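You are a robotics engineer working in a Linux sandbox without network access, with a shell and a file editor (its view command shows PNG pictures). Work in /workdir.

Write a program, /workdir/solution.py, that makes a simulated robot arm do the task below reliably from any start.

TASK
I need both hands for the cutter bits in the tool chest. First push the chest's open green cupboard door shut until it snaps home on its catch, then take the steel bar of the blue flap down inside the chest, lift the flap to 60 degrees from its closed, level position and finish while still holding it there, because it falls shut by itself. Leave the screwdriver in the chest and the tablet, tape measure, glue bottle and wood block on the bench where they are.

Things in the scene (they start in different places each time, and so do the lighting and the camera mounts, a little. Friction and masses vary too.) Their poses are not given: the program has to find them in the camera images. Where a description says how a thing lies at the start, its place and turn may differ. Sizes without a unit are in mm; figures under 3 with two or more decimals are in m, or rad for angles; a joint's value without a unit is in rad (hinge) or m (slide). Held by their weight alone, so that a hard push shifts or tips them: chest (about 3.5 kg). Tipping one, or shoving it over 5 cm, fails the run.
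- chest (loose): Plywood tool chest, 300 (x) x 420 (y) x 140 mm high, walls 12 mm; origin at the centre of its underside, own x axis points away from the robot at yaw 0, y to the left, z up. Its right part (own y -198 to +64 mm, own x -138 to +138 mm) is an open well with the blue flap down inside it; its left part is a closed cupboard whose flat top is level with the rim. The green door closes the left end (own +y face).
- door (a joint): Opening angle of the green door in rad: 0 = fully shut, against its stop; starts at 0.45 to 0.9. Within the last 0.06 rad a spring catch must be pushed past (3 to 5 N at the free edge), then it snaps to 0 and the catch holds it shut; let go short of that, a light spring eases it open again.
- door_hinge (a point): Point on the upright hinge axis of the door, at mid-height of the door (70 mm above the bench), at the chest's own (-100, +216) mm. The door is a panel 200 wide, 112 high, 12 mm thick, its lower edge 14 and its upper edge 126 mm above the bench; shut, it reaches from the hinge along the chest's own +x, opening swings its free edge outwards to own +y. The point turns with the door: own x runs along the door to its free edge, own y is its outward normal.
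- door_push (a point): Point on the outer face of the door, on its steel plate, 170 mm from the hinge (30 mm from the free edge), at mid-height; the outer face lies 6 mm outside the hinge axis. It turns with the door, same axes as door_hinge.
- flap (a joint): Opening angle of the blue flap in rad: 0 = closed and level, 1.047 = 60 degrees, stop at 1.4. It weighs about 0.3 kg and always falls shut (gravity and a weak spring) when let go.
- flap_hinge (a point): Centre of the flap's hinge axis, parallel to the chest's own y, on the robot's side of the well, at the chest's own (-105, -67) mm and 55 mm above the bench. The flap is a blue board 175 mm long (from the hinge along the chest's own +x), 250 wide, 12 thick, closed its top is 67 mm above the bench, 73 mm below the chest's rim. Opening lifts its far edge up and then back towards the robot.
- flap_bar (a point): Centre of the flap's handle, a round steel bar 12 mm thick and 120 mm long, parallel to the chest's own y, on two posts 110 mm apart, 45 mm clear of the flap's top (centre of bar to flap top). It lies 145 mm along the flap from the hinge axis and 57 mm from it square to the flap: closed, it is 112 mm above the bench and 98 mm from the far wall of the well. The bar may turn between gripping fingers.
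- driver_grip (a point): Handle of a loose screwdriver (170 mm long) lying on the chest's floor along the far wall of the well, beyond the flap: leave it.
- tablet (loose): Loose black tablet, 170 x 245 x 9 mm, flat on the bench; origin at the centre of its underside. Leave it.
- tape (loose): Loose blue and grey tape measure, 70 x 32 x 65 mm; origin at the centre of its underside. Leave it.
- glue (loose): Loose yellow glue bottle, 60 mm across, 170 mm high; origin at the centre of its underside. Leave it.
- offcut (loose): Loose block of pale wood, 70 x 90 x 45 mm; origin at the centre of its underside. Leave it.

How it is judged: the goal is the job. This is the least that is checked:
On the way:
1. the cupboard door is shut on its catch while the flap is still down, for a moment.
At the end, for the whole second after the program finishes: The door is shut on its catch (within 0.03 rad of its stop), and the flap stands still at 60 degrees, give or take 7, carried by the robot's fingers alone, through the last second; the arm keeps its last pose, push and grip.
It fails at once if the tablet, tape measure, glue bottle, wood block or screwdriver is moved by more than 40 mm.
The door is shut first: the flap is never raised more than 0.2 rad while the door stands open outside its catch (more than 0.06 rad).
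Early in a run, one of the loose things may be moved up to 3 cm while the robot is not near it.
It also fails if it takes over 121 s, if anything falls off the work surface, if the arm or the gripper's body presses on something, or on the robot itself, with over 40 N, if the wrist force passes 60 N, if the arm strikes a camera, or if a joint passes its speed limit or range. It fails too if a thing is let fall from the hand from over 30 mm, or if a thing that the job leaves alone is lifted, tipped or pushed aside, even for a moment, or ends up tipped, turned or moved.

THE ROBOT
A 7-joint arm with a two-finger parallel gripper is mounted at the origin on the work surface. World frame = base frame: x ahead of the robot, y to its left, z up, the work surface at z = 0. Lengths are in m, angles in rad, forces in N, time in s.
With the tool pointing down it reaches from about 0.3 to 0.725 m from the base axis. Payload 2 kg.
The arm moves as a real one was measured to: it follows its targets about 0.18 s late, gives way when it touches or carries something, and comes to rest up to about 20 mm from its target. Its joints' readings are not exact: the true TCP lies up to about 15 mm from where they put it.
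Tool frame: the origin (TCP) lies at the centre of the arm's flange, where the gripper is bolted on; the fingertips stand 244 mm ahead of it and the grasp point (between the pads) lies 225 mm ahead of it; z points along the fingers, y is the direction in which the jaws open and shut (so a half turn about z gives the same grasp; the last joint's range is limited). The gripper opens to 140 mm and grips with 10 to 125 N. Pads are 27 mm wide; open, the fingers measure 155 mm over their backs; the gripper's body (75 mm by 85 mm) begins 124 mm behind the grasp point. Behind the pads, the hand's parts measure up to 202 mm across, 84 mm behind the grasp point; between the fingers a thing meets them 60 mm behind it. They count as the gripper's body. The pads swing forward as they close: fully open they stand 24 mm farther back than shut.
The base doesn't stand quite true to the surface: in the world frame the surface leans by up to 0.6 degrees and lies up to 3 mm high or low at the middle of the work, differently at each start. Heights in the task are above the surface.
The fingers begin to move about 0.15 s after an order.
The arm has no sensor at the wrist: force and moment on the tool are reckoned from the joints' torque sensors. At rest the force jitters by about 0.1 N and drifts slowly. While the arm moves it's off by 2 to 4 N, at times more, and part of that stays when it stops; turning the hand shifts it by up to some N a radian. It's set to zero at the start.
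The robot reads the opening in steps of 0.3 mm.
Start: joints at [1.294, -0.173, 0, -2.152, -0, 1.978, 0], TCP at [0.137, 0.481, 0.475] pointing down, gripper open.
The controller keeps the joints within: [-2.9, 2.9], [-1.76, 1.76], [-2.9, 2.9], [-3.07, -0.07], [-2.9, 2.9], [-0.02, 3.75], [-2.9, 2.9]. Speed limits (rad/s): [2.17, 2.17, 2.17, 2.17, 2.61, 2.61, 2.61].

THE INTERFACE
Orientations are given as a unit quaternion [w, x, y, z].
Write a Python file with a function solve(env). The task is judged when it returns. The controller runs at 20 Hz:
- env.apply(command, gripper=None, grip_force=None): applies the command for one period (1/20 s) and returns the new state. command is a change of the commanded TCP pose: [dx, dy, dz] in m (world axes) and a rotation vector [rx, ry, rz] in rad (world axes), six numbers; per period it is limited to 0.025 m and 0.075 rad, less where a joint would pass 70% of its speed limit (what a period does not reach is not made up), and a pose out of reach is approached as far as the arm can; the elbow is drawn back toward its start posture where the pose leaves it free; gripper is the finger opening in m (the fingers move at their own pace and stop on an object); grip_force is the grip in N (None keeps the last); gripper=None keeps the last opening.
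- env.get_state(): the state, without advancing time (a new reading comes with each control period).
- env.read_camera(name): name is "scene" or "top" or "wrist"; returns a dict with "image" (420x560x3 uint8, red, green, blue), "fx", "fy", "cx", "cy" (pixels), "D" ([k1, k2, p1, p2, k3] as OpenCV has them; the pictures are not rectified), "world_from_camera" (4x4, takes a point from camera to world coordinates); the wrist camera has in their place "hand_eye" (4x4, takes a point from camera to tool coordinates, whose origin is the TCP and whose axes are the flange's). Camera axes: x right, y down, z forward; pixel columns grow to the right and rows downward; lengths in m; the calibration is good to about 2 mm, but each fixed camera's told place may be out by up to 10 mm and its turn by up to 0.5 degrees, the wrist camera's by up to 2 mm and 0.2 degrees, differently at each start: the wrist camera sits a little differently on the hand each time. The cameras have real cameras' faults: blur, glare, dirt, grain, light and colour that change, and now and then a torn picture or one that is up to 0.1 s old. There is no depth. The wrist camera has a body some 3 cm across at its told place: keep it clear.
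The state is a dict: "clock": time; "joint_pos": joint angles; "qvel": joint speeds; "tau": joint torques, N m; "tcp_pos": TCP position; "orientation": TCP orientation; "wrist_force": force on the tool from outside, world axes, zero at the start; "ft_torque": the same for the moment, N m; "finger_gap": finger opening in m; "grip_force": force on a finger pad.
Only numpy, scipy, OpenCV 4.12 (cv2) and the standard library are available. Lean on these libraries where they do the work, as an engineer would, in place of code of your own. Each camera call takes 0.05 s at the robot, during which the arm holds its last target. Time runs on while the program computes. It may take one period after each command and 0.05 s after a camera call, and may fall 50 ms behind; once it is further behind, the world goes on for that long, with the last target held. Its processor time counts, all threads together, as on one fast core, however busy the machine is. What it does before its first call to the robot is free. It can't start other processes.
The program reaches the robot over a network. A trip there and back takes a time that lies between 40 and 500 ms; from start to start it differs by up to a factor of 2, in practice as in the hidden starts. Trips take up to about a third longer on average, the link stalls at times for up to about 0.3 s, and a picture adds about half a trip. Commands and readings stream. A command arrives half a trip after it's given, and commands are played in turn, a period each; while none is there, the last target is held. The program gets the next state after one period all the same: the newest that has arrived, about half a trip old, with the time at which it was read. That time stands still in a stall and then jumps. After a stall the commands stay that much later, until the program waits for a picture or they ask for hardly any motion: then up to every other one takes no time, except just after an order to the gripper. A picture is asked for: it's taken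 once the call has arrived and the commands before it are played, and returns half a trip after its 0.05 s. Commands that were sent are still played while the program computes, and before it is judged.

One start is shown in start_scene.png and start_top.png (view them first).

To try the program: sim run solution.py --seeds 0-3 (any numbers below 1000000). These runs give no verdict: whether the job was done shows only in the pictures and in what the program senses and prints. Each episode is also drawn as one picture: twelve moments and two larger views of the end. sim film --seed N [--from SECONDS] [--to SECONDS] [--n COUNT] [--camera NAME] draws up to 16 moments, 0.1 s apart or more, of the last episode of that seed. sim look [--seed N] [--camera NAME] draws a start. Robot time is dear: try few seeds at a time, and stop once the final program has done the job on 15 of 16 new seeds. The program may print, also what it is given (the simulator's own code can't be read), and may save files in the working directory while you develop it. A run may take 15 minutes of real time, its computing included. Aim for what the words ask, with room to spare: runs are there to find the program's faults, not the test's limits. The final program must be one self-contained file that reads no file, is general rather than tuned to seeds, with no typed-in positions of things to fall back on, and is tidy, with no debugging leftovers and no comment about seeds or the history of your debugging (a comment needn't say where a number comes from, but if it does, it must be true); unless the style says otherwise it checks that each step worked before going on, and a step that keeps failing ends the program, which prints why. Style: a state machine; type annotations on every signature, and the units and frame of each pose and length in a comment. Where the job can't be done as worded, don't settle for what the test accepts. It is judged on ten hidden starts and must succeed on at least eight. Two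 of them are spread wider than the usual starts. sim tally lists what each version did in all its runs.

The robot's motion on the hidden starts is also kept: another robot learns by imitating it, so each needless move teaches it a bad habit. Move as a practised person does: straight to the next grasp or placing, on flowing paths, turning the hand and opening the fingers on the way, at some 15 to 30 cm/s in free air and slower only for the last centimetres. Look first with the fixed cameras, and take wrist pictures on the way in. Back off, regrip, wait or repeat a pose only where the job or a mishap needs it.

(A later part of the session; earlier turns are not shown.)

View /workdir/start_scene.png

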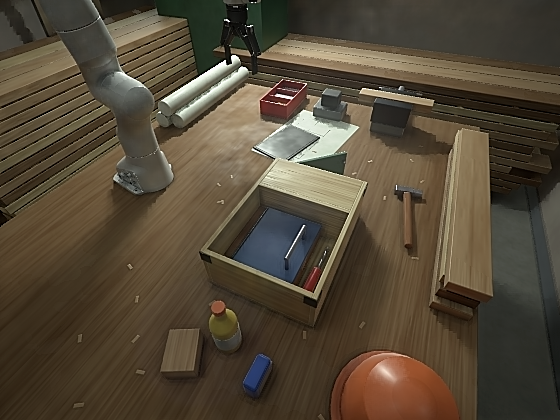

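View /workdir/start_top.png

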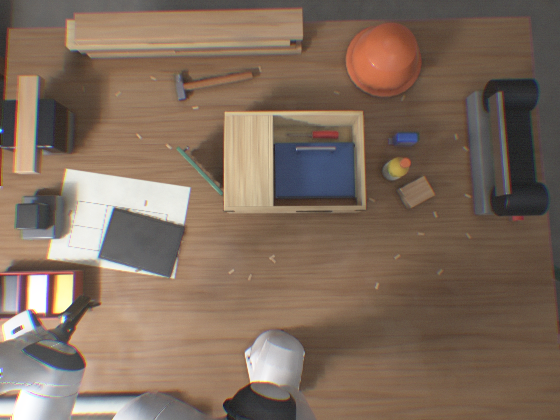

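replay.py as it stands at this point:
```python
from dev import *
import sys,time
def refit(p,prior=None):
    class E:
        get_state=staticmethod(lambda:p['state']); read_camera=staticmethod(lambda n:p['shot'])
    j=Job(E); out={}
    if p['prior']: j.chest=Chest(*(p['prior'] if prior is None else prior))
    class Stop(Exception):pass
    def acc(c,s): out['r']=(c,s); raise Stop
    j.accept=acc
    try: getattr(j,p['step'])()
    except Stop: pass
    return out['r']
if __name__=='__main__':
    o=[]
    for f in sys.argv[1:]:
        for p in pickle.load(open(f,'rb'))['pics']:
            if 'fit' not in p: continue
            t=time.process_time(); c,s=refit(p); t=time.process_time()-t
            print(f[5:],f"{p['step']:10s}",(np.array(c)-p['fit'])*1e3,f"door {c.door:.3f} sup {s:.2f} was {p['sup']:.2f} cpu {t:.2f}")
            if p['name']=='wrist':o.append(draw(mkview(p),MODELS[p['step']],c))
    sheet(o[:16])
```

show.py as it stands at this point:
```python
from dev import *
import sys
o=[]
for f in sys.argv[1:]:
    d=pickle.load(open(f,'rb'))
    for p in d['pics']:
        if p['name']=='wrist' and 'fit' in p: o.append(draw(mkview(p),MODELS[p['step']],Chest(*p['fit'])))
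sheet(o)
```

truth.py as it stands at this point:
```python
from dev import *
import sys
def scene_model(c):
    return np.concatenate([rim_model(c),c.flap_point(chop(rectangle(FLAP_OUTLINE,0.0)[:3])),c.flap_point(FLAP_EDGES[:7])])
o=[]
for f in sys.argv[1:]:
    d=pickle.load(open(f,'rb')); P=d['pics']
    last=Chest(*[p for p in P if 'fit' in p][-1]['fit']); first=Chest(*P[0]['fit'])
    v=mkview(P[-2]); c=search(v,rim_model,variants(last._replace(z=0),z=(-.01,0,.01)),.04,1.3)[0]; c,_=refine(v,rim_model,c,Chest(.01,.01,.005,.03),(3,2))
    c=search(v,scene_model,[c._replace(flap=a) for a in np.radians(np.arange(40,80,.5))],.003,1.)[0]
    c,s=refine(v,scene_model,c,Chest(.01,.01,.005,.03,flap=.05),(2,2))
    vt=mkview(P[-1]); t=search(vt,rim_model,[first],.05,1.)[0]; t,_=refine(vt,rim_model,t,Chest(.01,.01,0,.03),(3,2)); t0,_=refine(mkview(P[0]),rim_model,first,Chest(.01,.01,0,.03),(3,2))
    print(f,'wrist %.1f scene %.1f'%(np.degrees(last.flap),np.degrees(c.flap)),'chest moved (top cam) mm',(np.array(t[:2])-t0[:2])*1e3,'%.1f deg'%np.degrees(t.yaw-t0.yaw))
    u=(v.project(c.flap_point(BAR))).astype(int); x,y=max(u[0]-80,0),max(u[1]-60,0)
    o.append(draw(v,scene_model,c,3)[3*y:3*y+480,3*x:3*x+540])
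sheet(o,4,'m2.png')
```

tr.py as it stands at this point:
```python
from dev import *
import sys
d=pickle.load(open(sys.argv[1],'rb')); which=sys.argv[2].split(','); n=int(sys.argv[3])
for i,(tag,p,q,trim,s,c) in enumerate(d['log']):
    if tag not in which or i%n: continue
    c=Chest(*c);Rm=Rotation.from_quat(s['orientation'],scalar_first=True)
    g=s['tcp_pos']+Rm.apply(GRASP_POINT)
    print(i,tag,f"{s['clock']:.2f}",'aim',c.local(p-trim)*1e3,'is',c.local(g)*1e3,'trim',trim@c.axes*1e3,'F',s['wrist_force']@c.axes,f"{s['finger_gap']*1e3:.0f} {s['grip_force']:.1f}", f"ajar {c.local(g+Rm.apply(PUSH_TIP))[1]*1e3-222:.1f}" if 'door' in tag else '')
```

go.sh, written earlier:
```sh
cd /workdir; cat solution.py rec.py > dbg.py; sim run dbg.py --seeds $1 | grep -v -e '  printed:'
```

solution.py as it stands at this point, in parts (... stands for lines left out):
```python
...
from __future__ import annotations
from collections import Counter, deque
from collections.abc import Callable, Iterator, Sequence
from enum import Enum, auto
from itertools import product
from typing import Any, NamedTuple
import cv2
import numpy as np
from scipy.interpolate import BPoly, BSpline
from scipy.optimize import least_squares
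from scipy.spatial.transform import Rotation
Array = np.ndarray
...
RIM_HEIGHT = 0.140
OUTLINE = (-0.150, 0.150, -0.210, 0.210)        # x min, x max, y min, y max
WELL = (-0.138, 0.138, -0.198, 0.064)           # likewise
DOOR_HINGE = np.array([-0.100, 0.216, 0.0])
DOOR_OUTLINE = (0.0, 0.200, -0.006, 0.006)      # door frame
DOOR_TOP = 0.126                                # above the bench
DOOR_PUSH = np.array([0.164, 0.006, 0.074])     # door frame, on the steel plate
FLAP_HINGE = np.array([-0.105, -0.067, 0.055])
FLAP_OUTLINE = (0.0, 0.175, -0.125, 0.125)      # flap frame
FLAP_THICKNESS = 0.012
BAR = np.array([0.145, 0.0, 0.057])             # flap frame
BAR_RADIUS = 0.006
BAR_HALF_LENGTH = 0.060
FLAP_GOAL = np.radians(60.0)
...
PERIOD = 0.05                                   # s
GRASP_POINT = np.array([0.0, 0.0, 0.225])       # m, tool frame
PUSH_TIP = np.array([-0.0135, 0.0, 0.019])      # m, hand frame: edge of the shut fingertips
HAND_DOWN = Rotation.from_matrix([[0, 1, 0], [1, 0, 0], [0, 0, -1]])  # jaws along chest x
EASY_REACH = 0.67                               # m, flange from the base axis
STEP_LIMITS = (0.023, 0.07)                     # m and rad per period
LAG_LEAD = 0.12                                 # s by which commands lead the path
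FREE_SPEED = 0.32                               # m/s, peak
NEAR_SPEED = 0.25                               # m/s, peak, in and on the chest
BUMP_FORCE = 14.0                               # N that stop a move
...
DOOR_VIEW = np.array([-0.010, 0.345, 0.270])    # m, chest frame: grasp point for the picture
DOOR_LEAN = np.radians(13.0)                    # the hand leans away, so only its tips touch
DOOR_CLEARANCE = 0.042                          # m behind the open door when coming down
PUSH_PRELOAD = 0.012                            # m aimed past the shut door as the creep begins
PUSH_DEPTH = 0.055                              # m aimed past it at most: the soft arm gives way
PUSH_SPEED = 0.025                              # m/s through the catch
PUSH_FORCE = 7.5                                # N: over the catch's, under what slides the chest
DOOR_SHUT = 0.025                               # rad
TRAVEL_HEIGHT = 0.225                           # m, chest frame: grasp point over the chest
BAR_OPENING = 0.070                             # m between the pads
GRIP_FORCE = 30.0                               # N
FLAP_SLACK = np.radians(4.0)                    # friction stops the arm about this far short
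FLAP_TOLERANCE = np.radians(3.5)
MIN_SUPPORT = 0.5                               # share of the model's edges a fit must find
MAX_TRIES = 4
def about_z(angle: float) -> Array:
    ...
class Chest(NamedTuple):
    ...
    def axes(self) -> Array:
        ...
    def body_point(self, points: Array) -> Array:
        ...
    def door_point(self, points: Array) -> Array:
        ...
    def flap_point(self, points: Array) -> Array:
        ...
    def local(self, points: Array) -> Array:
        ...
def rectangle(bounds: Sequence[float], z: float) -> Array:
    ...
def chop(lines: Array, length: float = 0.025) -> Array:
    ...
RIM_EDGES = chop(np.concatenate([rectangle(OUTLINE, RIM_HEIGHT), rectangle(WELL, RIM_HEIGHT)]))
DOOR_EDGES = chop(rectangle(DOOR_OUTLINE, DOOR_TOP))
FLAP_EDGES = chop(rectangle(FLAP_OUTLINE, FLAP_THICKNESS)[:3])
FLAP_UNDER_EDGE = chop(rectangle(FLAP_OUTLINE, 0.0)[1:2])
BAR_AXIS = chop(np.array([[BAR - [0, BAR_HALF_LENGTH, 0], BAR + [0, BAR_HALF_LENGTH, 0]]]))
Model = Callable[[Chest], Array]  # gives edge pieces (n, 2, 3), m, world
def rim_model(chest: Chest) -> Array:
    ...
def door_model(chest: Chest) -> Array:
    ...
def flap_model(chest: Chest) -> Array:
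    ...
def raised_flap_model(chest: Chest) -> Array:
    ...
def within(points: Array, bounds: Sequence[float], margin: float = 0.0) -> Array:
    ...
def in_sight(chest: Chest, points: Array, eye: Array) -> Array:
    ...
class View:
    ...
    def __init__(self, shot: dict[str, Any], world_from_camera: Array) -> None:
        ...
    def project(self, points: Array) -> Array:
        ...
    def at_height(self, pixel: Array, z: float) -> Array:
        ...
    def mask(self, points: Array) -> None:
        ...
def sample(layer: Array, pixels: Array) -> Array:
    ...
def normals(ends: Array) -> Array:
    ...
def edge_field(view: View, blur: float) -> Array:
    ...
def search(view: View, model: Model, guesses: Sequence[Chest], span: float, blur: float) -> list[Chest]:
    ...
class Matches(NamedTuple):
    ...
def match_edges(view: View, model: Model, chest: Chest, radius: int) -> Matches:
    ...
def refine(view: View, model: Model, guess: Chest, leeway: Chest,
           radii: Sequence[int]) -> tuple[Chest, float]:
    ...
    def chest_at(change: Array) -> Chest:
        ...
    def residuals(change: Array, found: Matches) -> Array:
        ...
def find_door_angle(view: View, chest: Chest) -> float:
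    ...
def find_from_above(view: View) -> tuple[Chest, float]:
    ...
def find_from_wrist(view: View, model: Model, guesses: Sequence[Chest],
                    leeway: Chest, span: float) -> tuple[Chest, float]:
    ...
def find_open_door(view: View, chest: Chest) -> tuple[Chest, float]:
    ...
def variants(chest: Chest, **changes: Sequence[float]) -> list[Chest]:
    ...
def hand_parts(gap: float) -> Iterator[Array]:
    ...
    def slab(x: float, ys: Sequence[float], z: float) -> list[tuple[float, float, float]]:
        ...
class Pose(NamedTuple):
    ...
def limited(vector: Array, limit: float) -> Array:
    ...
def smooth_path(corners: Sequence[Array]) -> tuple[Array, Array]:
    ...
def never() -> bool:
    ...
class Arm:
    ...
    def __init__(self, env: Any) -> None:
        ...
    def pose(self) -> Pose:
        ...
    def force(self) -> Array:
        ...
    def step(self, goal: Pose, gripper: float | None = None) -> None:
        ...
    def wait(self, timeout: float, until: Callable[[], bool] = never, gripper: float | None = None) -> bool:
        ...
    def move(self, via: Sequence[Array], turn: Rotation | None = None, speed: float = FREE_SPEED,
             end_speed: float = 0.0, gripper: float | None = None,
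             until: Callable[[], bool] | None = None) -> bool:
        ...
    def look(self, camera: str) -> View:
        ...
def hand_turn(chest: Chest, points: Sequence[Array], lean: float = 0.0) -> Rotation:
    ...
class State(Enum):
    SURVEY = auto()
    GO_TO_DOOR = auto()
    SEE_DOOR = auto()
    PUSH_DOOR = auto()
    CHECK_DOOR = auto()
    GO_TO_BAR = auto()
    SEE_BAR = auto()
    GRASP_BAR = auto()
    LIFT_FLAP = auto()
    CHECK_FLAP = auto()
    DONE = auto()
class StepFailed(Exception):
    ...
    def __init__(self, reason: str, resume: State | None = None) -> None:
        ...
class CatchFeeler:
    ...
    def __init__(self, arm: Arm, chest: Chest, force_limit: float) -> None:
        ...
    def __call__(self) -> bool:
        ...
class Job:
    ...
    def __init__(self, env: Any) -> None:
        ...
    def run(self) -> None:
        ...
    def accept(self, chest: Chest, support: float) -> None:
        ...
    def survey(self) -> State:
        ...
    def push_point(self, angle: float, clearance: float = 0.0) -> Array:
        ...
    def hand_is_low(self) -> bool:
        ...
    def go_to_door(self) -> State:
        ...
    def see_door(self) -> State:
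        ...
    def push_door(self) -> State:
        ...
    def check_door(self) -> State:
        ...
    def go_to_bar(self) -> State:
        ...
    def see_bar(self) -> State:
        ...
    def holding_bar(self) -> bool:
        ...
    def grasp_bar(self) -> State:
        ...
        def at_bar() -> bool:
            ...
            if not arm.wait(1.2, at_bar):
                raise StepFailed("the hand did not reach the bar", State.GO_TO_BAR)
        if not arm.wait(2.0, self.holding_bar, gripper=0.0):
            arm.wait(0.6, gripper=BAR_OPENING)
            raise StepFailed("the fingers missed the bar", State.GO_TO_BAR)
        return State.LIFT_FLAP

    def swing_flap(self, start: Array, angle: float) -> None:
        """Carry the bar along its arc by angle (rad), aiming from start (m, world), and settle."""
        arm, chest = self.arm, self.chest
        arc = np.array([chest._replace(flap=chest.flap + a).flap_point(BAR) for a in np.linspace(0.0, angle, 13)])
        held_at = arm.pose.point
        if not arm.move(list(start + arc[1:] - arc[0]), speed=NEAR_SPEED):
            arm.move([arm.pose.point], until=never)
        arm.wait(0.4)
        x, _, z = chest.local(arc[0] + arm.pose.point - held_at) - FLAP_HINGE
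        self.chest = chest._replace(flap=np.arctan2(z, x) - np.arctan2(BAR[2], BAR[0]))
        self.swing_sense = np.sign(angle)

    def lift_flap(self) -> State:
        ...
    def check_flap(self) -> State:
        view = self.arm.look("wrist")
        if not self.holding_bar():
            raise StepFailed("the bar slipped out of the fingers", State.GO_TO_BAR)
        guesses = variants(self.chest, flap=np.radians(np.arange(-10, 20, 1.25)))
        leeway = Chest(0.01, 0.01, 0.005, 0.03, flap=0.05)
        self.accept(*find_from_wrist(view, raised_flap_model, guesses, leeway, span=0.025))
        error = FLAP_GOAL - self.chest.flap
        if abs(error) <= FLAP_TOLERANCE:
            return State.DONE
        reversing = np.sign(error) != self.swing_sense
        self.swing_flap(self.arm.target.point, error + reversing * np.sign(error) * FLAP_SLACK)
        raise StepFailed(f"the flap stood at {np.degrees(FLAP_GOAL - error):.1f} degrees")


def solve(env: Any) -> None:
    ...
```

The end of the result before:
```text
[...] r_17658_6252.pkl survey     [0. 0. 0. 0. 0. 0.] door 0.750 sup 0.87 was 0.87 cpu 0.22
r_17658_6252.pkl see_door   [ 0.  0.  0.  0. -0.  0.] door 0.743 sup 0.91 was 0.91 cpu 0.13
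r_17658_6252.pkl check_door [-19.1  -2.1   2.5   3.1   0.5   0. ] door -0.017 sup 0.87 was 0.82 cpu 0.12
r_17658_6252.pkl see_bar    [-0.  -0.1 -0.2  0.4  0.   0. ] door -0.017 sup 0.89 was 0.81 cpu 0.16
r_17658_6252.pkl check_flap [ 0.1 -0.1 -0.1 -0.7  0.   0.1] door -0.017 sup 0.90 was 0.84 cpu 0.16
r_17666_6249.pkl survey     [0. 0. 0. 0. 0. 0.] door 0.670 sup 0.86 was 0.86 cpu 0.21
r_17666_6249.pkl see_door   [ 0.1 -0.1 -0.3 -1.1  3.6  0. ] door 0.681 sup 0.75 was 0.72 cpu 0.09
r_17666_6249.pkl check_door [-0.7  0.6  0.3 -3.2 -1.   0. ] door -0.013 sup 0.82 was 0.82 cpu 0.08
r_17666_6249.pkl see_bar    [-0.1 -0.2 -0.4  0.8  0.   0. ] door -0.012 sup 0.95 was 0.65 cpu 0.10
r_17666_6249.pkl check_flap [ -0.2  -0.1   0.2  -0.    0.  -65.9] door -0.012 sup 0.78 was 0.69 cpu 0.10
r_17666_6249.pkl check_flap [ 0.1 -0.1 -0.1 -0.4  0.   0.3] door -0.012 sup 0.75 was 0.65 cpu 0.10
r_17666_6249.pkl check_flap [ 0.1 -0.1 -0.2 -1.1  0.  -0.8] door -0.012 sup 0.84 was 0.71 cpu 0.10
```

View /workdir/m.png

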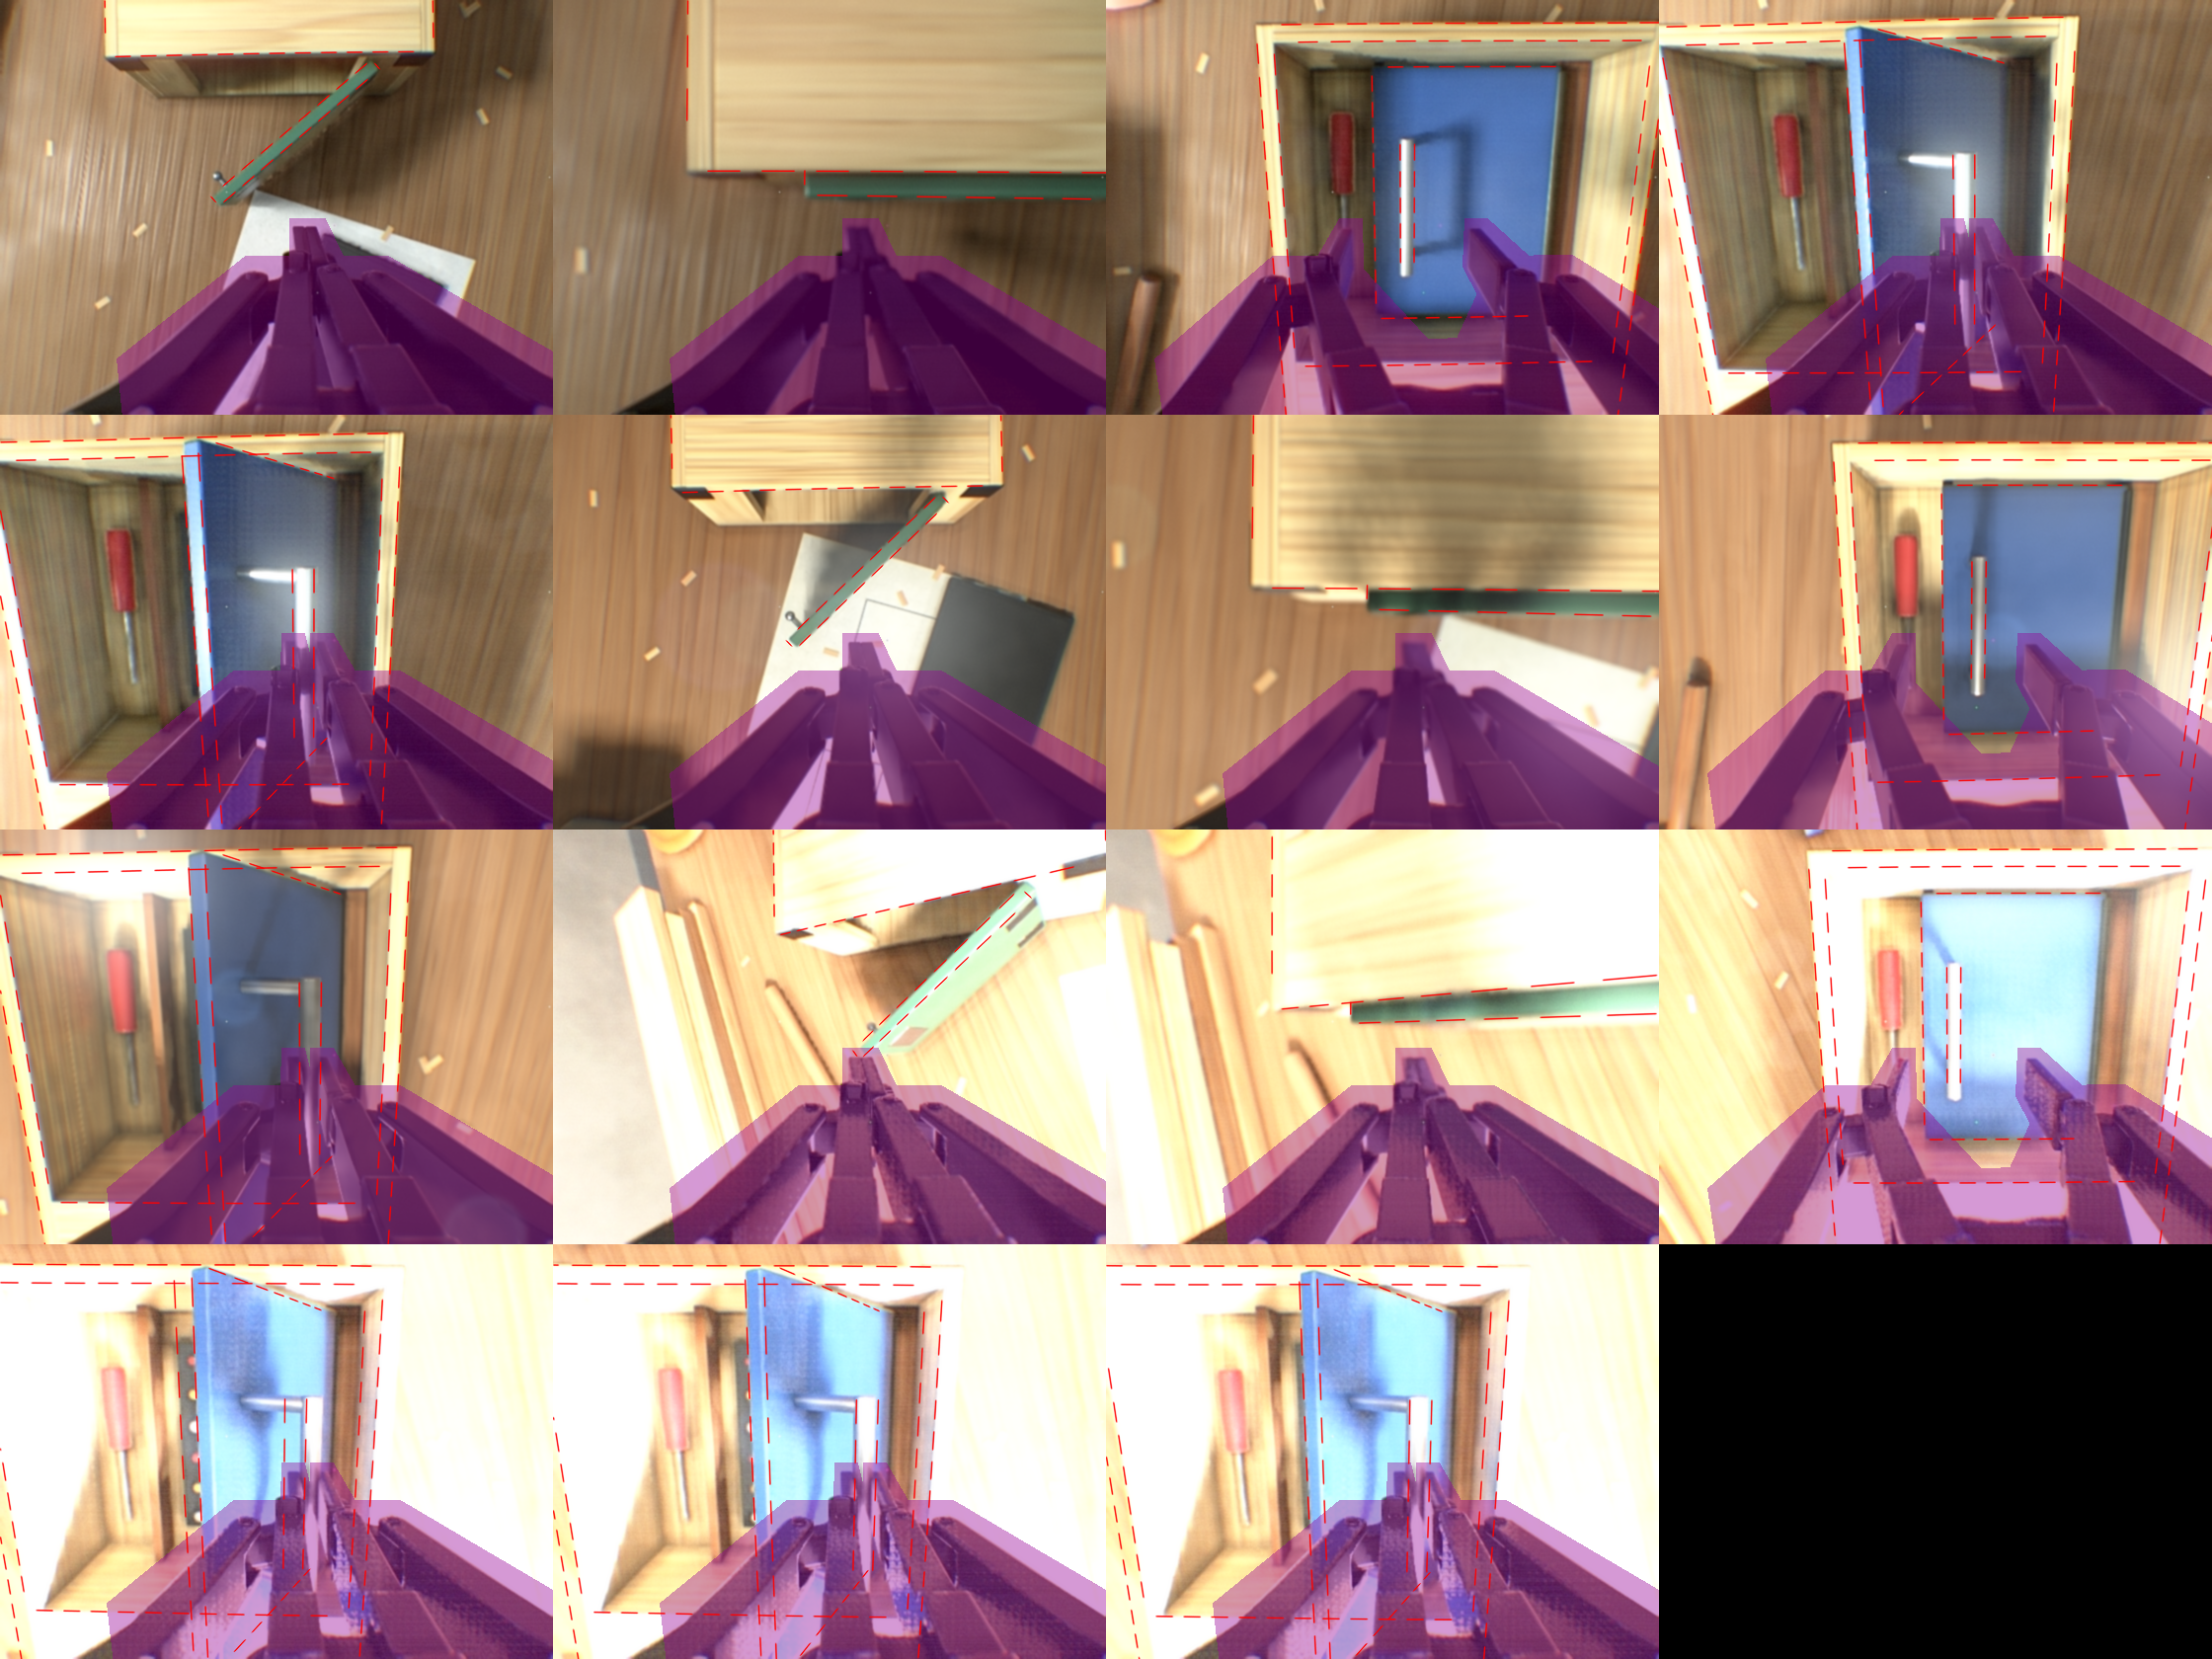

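```bash
cd /workdir; cat > ed.py <<'E'
s=open('solution.py').read()
def rep(a,b):
    global s
    assert s.count(a)==1,(s.count(a),a); s=s.replace(a,b)
def between(a,b,new):
    global s
    i=s.index(a); j=s.index(b,i) if b else len(s); s=s[:i]+new+s[j:]
def save(): open('solution.py','w').write(s)
E
cat > edit.py <<'E'
from ed import *
rep("DOOR_SHUT = 0.025 ","DOOR_SHUT = 0.020 ")
rep('''    def swing_flap(''','''    def with_bar_in_hand(self, chest: Chest) -> Chest:
        """The chest with its flap at the angle that puts the bar midway between the pads."""
        pose = self.arm.pose
        angles = np.arange(0.0, 1.4, 0.005)
        bars = np.array([chest._replace(flap=angle).flap_point(BAR) for angle in angles])
        off_centre = pose.turn.inv().apply(bars - pose.point)[:, 1]  # m, hand frame
        return chest._replace(flap=angles[np.abs(off_centre).argmin()])

    def swing_flap(''')
rep("        held_at = arm.pose.point\n","")
between("        x, _, z = chest.local(arc","        self.swing_sense = np","        self.chest = self.with_bar_in_hand(chest)\n")
rep('''        guesses = variants(self.chest, flap=np.radians(np.arange(-10, 20, 1.25)))
        leeway = Chest(0.01, 0.01, 0.005, 0.03, flap=0.05)
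        self.accept(*find_from_wrist(view, raised_flap_model, guesses, leeway, span=0.025))
''','''        guesses = variants(self.chest, flap=np.radians(np.arange(-10, 10.1, 1.25)))
        leeway = Chest(0.01, 0.01, 0.005, 0.03, flap=0.05)
        chest, _ = find_from_wrist(view, raised_flap_model, guesses, leeway, span=0.025)
        self.accept(*refine(view, raised_flap_model, self.with_bar_in_hand(chest), leeway, (6, 4)))
''')
save()
E
python3 edit.py; python3 replay.py data/r_17* | grep flap; bash go.sh 3-8
```

```text
r_17656_6251.pkl check_flap [ 0.3 -0.1 -0.4 -0.5  0.   0.4] door -0.011 sup 0.91 was 0.90 cpu 0.20
r_17656_6251.pkl check_flap [ 0.2 -0.1 -0.2 -0.8  0.   0.4] door -0.011 sup 0.94 was 0.96 cpu 0.19
r_17658_6252.pkl check_flap [ 0.1 -0.  -0.2 -0.8  0.  -0.1] door -0.017 sup 0.91 was 0.84 cpu 0.18
r_17666_6249.pkl check_flap [-0.1  0.  -0.  -0.   0.  -1.2] door -0.012 sup 0.78 was 0.69 cpu 0.19
r_17666_6249.pkl check_flap [-0.   0.   0.1 -1.2  0.  -1.7] door -0.012 sup 0.77 was 0.65 cpu 0.19
r_17666_6249.pkl check_flap [  0.   -0.1   0.1  -0.2   0.  -19.4] door -0.012 sup 0.84 was 0.71 cpu 0.20
seed 3: ran (17.77 s, 0.28 s of it while the program computed)
  peaks (forces smoothed over 0.04 s; joint_speed as a share of its limit): {'wrist_N': 6.83, 'joint_speed': 0.37}
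    survey     t=0.3 [ 527.3 -123.4    0. ] yaw -19.9 door 0.760 flap 0.0 sup 0.81 cpu 0.22
    see_door   t=4.1 [ 534.8 -124.9    6. ] yaw -19.9 door 0.766 flap 0.0 sup 0.83 cpu 0.24
    check_door t=8.3 [ 528.6 -118.4    8.4] yaw -19.8 door -0.008 flap 0.0 sup 0.81 cpu 0.13
    see_bar    t=11.3 [ 524.9 -126.4   -1.7] yaw -20.2 door -0.008 flap 0.0 sup 0.76 cpu 0.14
    check_flap t=15.3 [ 523.9 -125.5   -3.6] yaw -20.2 door -0.008 flap 59.1 sup 0.89 cpu 0.20
    Done: door shut, flap held at 59.1 degrees
    /workdir/data/r_17908_9312.pkl
seed 4: ran (17.35 s, 0.28 s of it while the program computed)
  peaks (forces smoothed over 0.04 s; joint_speed as a share of its limit): {'wrist_N': 8.44, 'joint_speed': 0.36}
    survey     t=0.4 [559.   36.5   0. ] yaw 5.2 door 0.830 flap 0.0 sup 0.90 cpu 0.25
    see_door   t=3.2 [575.7  29.3   6. ] yaw 6.1 door 0.827 flap 0.0 sup 0.82 cpu 0.22
    check_door t=7.8 [569.3  32.8   8.1] yaw 6.0 door -0.019 flap 0.0 sup 0.80 cpu 0.13
    see_bar    t=10.8 [564.8  25.7   2.4] yaw 5.7 door -0.019 flap 0.0 sup 0.85 cpu 0.20
    check_flap t=14.8 [ 5.635e+02  2.580e+01 -4.000e-01] yaw 5.7 door -0.019 flap 58.3 sup 0.90 cpu 0.21
    Done: door shut, flap held at 58.3 degrees
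    /workdir/data/r_17909_9310.pkl
seed 5: ran (16.52 s, 0.33 s of it while the program computed)
  peaks (forces smoothed over 0.04 s; joint_speed as a share of its limit): {'wrist_N': 6.2, 'joint_speed': 0.35}
    survey     t=0.5 [541.  -91.7   0. ] yaw 1.7 door 0.450 flap 0.0 sup 0.84 cpu 0.23
    see_door   t=3.5 [ 551.5 -101.2    4.8] yaw 3.0 door 0.447 flap 0.0 sup 0.88 cpu 0.22
    check_door t=7.1 [546.6 -96.8   4.9] yaw 2.5 door -0.014 flap 0.0 sup 1.00 cpu 0.16
    see_bar    t=10.1 [ 540.2 -102.8   -1.2] yaw 1.9 door -0.014 flap 0.0 sup 0.84 cpu 0.17
    check_flap t=14.1 [ 538.8 -102.8   -4.6] yaw 1.8 door -0.014 flap 59.0 sup 0.91 cpu 0.19
    Done: door shut, flap held at 59.0 degrees
    /workdir/data/r_17909_9311.pkl
seed 6: ran (19.74 s, 0.43 s of it while the program computed)
  peaks (forces smoothed over 0.04 s; joint_speed as a share of its limit): {'wrist_N': 8.59, 'joint_speed': 0.3}
    survey     t=0.5 [572.9 -10.9   0. ] yaw 3.2 door 0.830 flap 0.0 sup 0.85 cpu 0.18
    see_door   t=3.9 [584.8 -14.    8. ] yaw 3.2 door 0.837 flap 0.0 sup 0.88 cpu 0.20
    check_door t=8.6 [578.6 -10.9   7. ] yaw 2.6 door 0.015 flap 0.0 sup 0.95 cpu 0.09
    see_bar    t=11.8 [574.1 -17.1   4.1] yaw 2.7 door 0.015 flap 0.0 sup 0.81 cpu 0.16
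    check_flap t=16.6 [572.8 -17.7   0.7] yaw 2.7 door 0.015 flap 57.5 sup 0.90 cpu 0.18
    Done: door shut, flap held at 57.5 degrees
    /workdir/data/r_17910_9314.pkl
seed 7: ran (18.71 s, 0.14 s of it while the program computed)
  peaks (forces smoothed over 0.04 s; joint_speed as a share of its limit): {'wrist_N': 8.36, 'joint_speed': 0.36}
    survey     t=0.5 [512.7 -20.4   0. ] yaw 5.2 door 0.800 flap 0.0 sup 0.83 cpu 0.22
    see_door   t=3.4 [523.2 -23.1   7.4] yaw 5.4 door 0.792 flap 0.0 sup 0.82 cpu 0.12
    check_door t=7.9 [520.3 -16.    7.8] yaw 6.1 door -0.013 flap 0.0 sup 0.93 cpu 0.10
    see_bar    t=11.0 [512.6 -27.7   2.4] yaw 4.9 door -0.013 flap 0.0 sup 0.83 cpu 0.11
    check_flap t=15.9 [511.4 -27.2  -0.9] yaw 4.7 door -0.013 flap 58.6 sup 0.91 cpu 0.11
    Done: door shut, flap held at 58.6 degrees
    /workdir/data/r_17940_10632.pkl
seed 8: ran (15.4 s, 0.17 s of it while the program computed)
  peaks (forces smoothed over 0.04 s; joint_speed as a share of its limit): {'wrist_N': 6.57, 'joint_speed': 0.44}
    survey     t=0.3 [533.9  45.    0. ] yaw 20.0 door 0.480 flap 0.0 sup 0.84 cpu 0.23
    see_door   t=2.7 [540.5  47.7   3.9] yaw 20.5 door 0.474 flap 0.0 sup 0.88 cpu 0.13
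    check_door t=6.3 [535.3  55.    4.1] yaw 20.8 door -0.013 flap 0.0 sup 0.81 cpu 0.08
    see_bar    t=9.2 [537.6  29.7   1.7] yaw 20.2 door -0.013 flap 0.0 sup 0.86 cpu 0.14
    check_flap t=13.0 [531.2  40.6  -2.6] yaw 20.2 door -0.013 flap 57.9 sup 0.92 cpu 0.11
    Done: door shut, flap held at 57.9 degrees
    /workdir/data/r_17937_10635.pkl
seed 3 drawn, picture: /workdir/pics/film_26_3.png
seed 4 drawn, picture: /workdir/pics/film_26_4.png
seed 5 drawn, picture: /workdir/pics/film_26_5.png
seed 6 drawn, picture: /workdir/pics/film_26_6.png
seed 7 drawn, picture: /workdir/pics/film_26_7.png
seed 8 drawn, picture: /workdir/pics/film_26_8.png
6 run
```

```bash
cd /workdir; F="data/r_17908_9312.pkl data/r_17909_9310.pkl data/r_17910_9314.pkl data/r_17937_10635.pkl"; python3 show.py $F; python3 truth.py data/r_179*; for f in data/r_179*; do echo $f; python3 tr.py $f push_door 1 | tail -34 | awk '{printf "%s/%s ", $(NF), $(NF-2)} END{print ""}'; done; python3 tr.py data/r_17937_10635.pkl go_to_bar,grasp_bar 2 | tail -32
```

View /workdir/m.png

```text
data/r_17908_9312.pkl wrist 59.1 scene 59.3 chest moved (top cam) mm [ 0.3 -0.4] -0.1 deg
data/r_17909_9310.pkl wrist 58.3 scene 58.8 chest moved (top cam) mm [-0.3 -0.2] -0.2 deg
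data/r_17909_9311.pkl wrist 59.0 scene 62.3 chest moved (top cam) mm [-0.3 -0.6] -0.3 deg
data/r_17910_9314.pkl wrist 57.5 scene 61.6 chest moved (top cam) mm [ 0.4 -0.5] -0.2 deg
data/r_17937_10635.pkl wrist 57.9 scene 58.9 chest moved (top cam) mm [ 0.3 -0.3] -0.2 deg
data/r_17940_10632.pkl wrist 58.6 scene 58.9 chest moved (top cam) mm [ 0.1 -0.4] -0.2 deg
data/r_17908_9312.pkl
64.7/0.1 56.5/0.1 50.1/0.1 44.1/0.1 39.5/0.1 39.5/0.1 34.3/0.1 24.1/0.1 22.0/0.1 18.2/0.1 14.1/0.1 11.0/0.1 8.0/0.5 6.9/1.8 6.9/1.3 6.9/1.5 6.8/1.8 6.7/2.0 6.6/2.1 6.5/2.3 6.3/2.5 6.1/2.5 5.8/2.4 4.9/2.1 3.4/1.3 2.0/0.5 -3.1/1.7 -3.3/2.9 -3.3/2.6 -3.3/2.7 -3.3/2.8 -3.4/3.0 -3.4/3.2 -3.5/3.4 
data/r_17909_9310.pkl
63.6/0.1 57.3/0.1 51.4/0.1 44.9/0.1 39.4/0.1 35.1/0.1 30.1/0.1 27.0/0.1 22.5/0.1 16.5/0.1 13.0/0.1 10.8/0.1 7.8/1.1 6.7/2.4 6.8/1.1 6.7/1.4 6.6/2.0 6.5/2.1 6.5/2.1 6.4/2.4 6.3/2.5 6.2/2.5 6.1/2.5 5.9/2.5 5.2/2.2 -0.1/0.0 -3.0/2.0 -3.1/3.0 -3.1/2.7 -3.1/2.9 -3.2/2.9 -3.2/3.3 -3.3/3.5 -3.3/3.7 
data/r_17909_9311.pkl
108.0/0.0 106.0/0.0 102.6/0.0 96.9/0.0 88.9/0.0 84.3/0.0 74.1/2.2 60.5/0.1 50.8/0.1 40.7/0.1 33.4/0.1 26.4/0.1 22.2/0.1 18.6/0.1 14.8/0.1 11.0/0.1 8.2/2.2 7.1/2.3 6.9/1.8 6.8/1.8 6.7/2.1 6.6/2.2 6.6/2.3 6.5/2.3 6.2/2.1 3.0/0.4 -1.0/2.4 -1.6/2.0 -1.7/2.1 -1.7/2.4 -1.8/2.5 -1.8/2.6 -1.9/3.0 -1.9/3.1 
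data/r_17910_9314.pkl
56.0/0.1 50.2/0.1 44.7/0.1 39.4/0.1 34.1/0.1 29.2/0.1 26.1/0.1 21.6/0.1 17.6/0.1 17.0/0.1 13.4/0.1 10.1/0.1 5.8/2.5 5.9/1.2 5.8/1.6 5.7/2.0 5.6/2.1 5.6/2.1 5.6/2.2 5.5/2.4 5.5/2.6 5.3/2.7 5.0/2.7 4.6/2.5 3.5/2.0 1.1/0.7 -3.9/6.8 -3.9/2.9 -3.9/3.0 -3.9/3.0 -4.0/3.1 -4.0/3.3 -4.1/3.5 -4.1/3.8 
data/r_17937_10635.pkl
95.2/0.0 85.7/0.0 73.3/0.3 64.5/0.3 54.5/0.2 45.3/0.1 37.2/0.1 29.5/0.1 24.1/0.1 19.5/0.1 16.9/0.1 13.4/0.1 9.8/0.1 7.1/0.1 6.2/0.1 4.1/2.4 3.4/1.4 3.2/1.8 3.1/2.1 3.0/2.1 3.0/2.3 2.9/2.4 2.7/2.4 2.3/2.2 1.1/1.6 -0.9/0.4 -4.7/0.6 -5.7/2.4 -5.8/2.8 -5.8/2.4 -5.9/2.9 -5.9/2.9 -5.9/3.2 -5.7/2.7 
data/r_17940_10632.pkl
62.7/0.1 57.7/0.1 53.3/0.1 47.9/0.1 42.4/0.1 38.7/0.1 33.2/0.1 28.0/0.1 20.1/0.1 15.9/0.1 13.4/0.1 10.6/0.1 7.6/0.1 5.5/1.5 4.5/2.2 4.5/1.1 4.3/1.6 4.2/2.1 4.1/2.0 4.1/2.2 4.0/2.4 3.9/2.3 3.2/2.2 2.1/1.6 0.9/0.9 -2.6/0.0 -5.0/3.2 -5.2/2.8 -5.2/2.4 -5.3/2.9 -5.3/2.9 -5.4/3.2 -5.4/3.3 -5.4/3.6 
110 go_to_bar 7.11 aim [ 58.  139.  234.7] is [ 70.5 241.3 151.3] trim [0. 0. 0.] F [ 2.7  0.6 -0. ] 70 0.0 
112 go_to_bar 7.19 aim [ 55.3 107.8 230.5] is [ 70.3 236.1 177.9] trim [0. 0. 0.] F [ 2.7  0.5 -1. ] 70 0.0 
114 go_to_bar 7.30 aim [ 52.7  78.4 229.6] is [ 69.  222.  211.7] trim [0. 0. 0.] F [2.3 0.5 0.5] 70 0.0 
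116 go_to_bar 7.37 aim [ 50.3  51.1 228.7] is [ 68.1 208.2 228.4] trim [0. 0. 0.] F [ 1.4 -0.3  1.1] 70 0.0 
118 go_to_bar 7.47 aim [ 48.2  26.3 227.9] is [ 67.7 178.4 243.8] trim [0. 0. 0.] F [2.5 1.4 3.9] 70 0.0 
120 go_to_bar 7.61 aim [ 46.2   4.3 227.2] is [ 62.5 130.8 240.3] trim [0. 0. 0.] F [3.3 0.4 0.5] 70 0.0 
122 go_to_bar 7.69 aim [ 44.6 -14.6 226.6] is [ 58.9 101.3 233.2] trim [0. 0. 0.] F [ 1.6 -1.  -1. ] 70 0.0 
124 go_to_bar 7.81 aim [ 43.2 -30.5 226.1] is [ 53.4  64.8 226.5] trim [0. 0. 0.] F [ 3.4 -1.6 -0.3] 70 0.0 
126 go_to_bar 7.86 aim [ 42.1 -43.3 225.7] is [ 51.1  51.1 225.3] trim [0. 0. 0.] F [ 2.8 -1.  -1.4] 70 0.0 
128 go_to_bar 8.01 aim [ 41.2 -53.1 225.4] is [ 44.9  15.8 224.8] trim [0. 0. 0.] F [ 2.2 -0.9  1.5] 70 0.0 
130 go_to_bar 8.11 aim [ 40.6 -60.  225.2] is [ 40.5  -3.6 224.7] trim [0. 0. 0.] F [ 2.1 -1.1 -0.3] 70 0.0 
132 go_to_bar 8.20 aim [ 40.2 -64.5 225.1] is [ 36.4 -18.7 224.6] trim [0. 0. 0.] F [ 2.4 -0.8 -1.1] 70 0.0 
134 go_to_bar 8.29 aim [ 40.  -66.9 225. ] is [ 32.8 -31.4 224.2] trim [0. 0. 0.] F [ 1.  -0.7  0.1] 70 0.0 
136 go_to_bar 8.39 aim [ 39.9 -67.8 225. ] is [ 30.4 -42.7 223.7] trim [0. 0. 0.] F [ 2.3 -1.3 -0. ] 70 0.0 
138 go_to_bar 8.50 aim [ 39.9 -67.6 225. ] is [ 29.6 -52.5 223.2] trim [0. 0. 0.] F [ 2.  -1.3 -1.1] 70 0.0 
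140 go_to_bar 8.61 aim [ 40.  -67.1 225. ] is [ 29.6 -59.7 222.5] trim [0. 0. 0.] F [ 3.4 -1.1  0.1] 70 0.0 
142 grasp_bar 9.19 aim [ 46.1 -46.5 215.9] is [ 39.5 -39.5 224. ] trim [0. 0. 0.] F [ 2.8 -1.4 -0.6] 70 0.0 
144 grasp_bar 9.26 aim [ 43.3 -55.6 188.8] is [ 39.5 -39.4 224. ] trim [0. 0. 0.] F [ 2.7 -1.2 -0.7] 70 0.0 
146 grasp_bar 9.34 aim [ 41.2 -62.8 161.4] is [ 39.5 -39.4 224. ] trim [0. 0. 0.] F [ 2.6 -1.1 -0.6] 70 0.0 
148 grasp_bar 9.47 aim [ 40.1 -66.8 137.8] is [ 39.5 -39.5 224. ] trim [0. 0. 0.] F [ 2.3 -0.5 -0.6] 70 0.0 
150 grasp_bar 9.59 aim [ 39.7 -68.  120.7] is [ 39.2 -40.5 222.6] trim [0. 0. 0.] F [3.  1.1 0.5] 70 0.0 
152 grasp_bar 9.70 aim [ 39.8 -67.6 111.2] is [ 40.1 -46.9 210.9] trim [0. 0. 0.] F [ 1.3 -0.   2.7] 70 0.0 
154 grasp_bar 9.78 aim [ 39.9 -67.2 108.5] is [ 40.  -53.7 194. ] trim [0. 0. 0.] F [ 2.6 -1.1  2.2] 70 0.0 
156 grasp_bar 9.90 aim [ 40.  -67.  110.1] is [ 37.6 -64.4 157.7] trim [0. 0. 0.] F [ 3.1 -1.6 -0.2] 70 0.0 
158 grasp_bar 9.98 aim [ 40.  -67.  111.8] is [ 35.6 -68.8 134.7] trim [0. 0. 0.] F [ 2.1 -1.8 -1.6] 70 0.0 
160 grasp_bar 10.07 aim [ 40.  -67.  111.8] is [ 34.4 -70.3 117. ] trim [0. 0. 0.] F [ 2.  -0.  -0.4] 70 0.0 
162 grasp_bar 10.18 aim [ 40.  -67.  111.8] is [ 34.2 -69.3 103.8] trim [0. 0. 0.] F [ 2.3  0.2 -0.5] 70 0.0 
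164 grasp_bar 10.30 aim [ 40.  -67.  111.8] is [ 35.2 -67.2 102.2] trim [0. 0. 0.] F [ 2.5 -1.1 -1. ] 70 0.0 
166 grasp_bar 10.38 aim [ 40.  -67.  111.8] is [ 35.9 -66.4 103.2] trim [0. 0. 0.] F [ 1.7 -1.2 -0.8] 70 0.0 
168 grasp_bar 10.48 aim [ 40.  -67.  111.8] is [ 36.5 -66.2 104.6] trim [0. 0. 0.] F [ 2.9 -0.5 -0.6] 70 0.0 
170 grasp_bar 10.57 aim [ 40.  -67.  111.8] is [ 36.8 -66.2 105.4] trim [0. 0. 0.] F [ 1.9 -0.3 -0.1] 52 0.0 
172 grasp_bar 10.69 aim [ 40.  -67.  111.8] is [ 37.  -66.2 105.6] trim [0. 0. 0.] F [ 2.4 -0.3  0.4] 21 0.0
```

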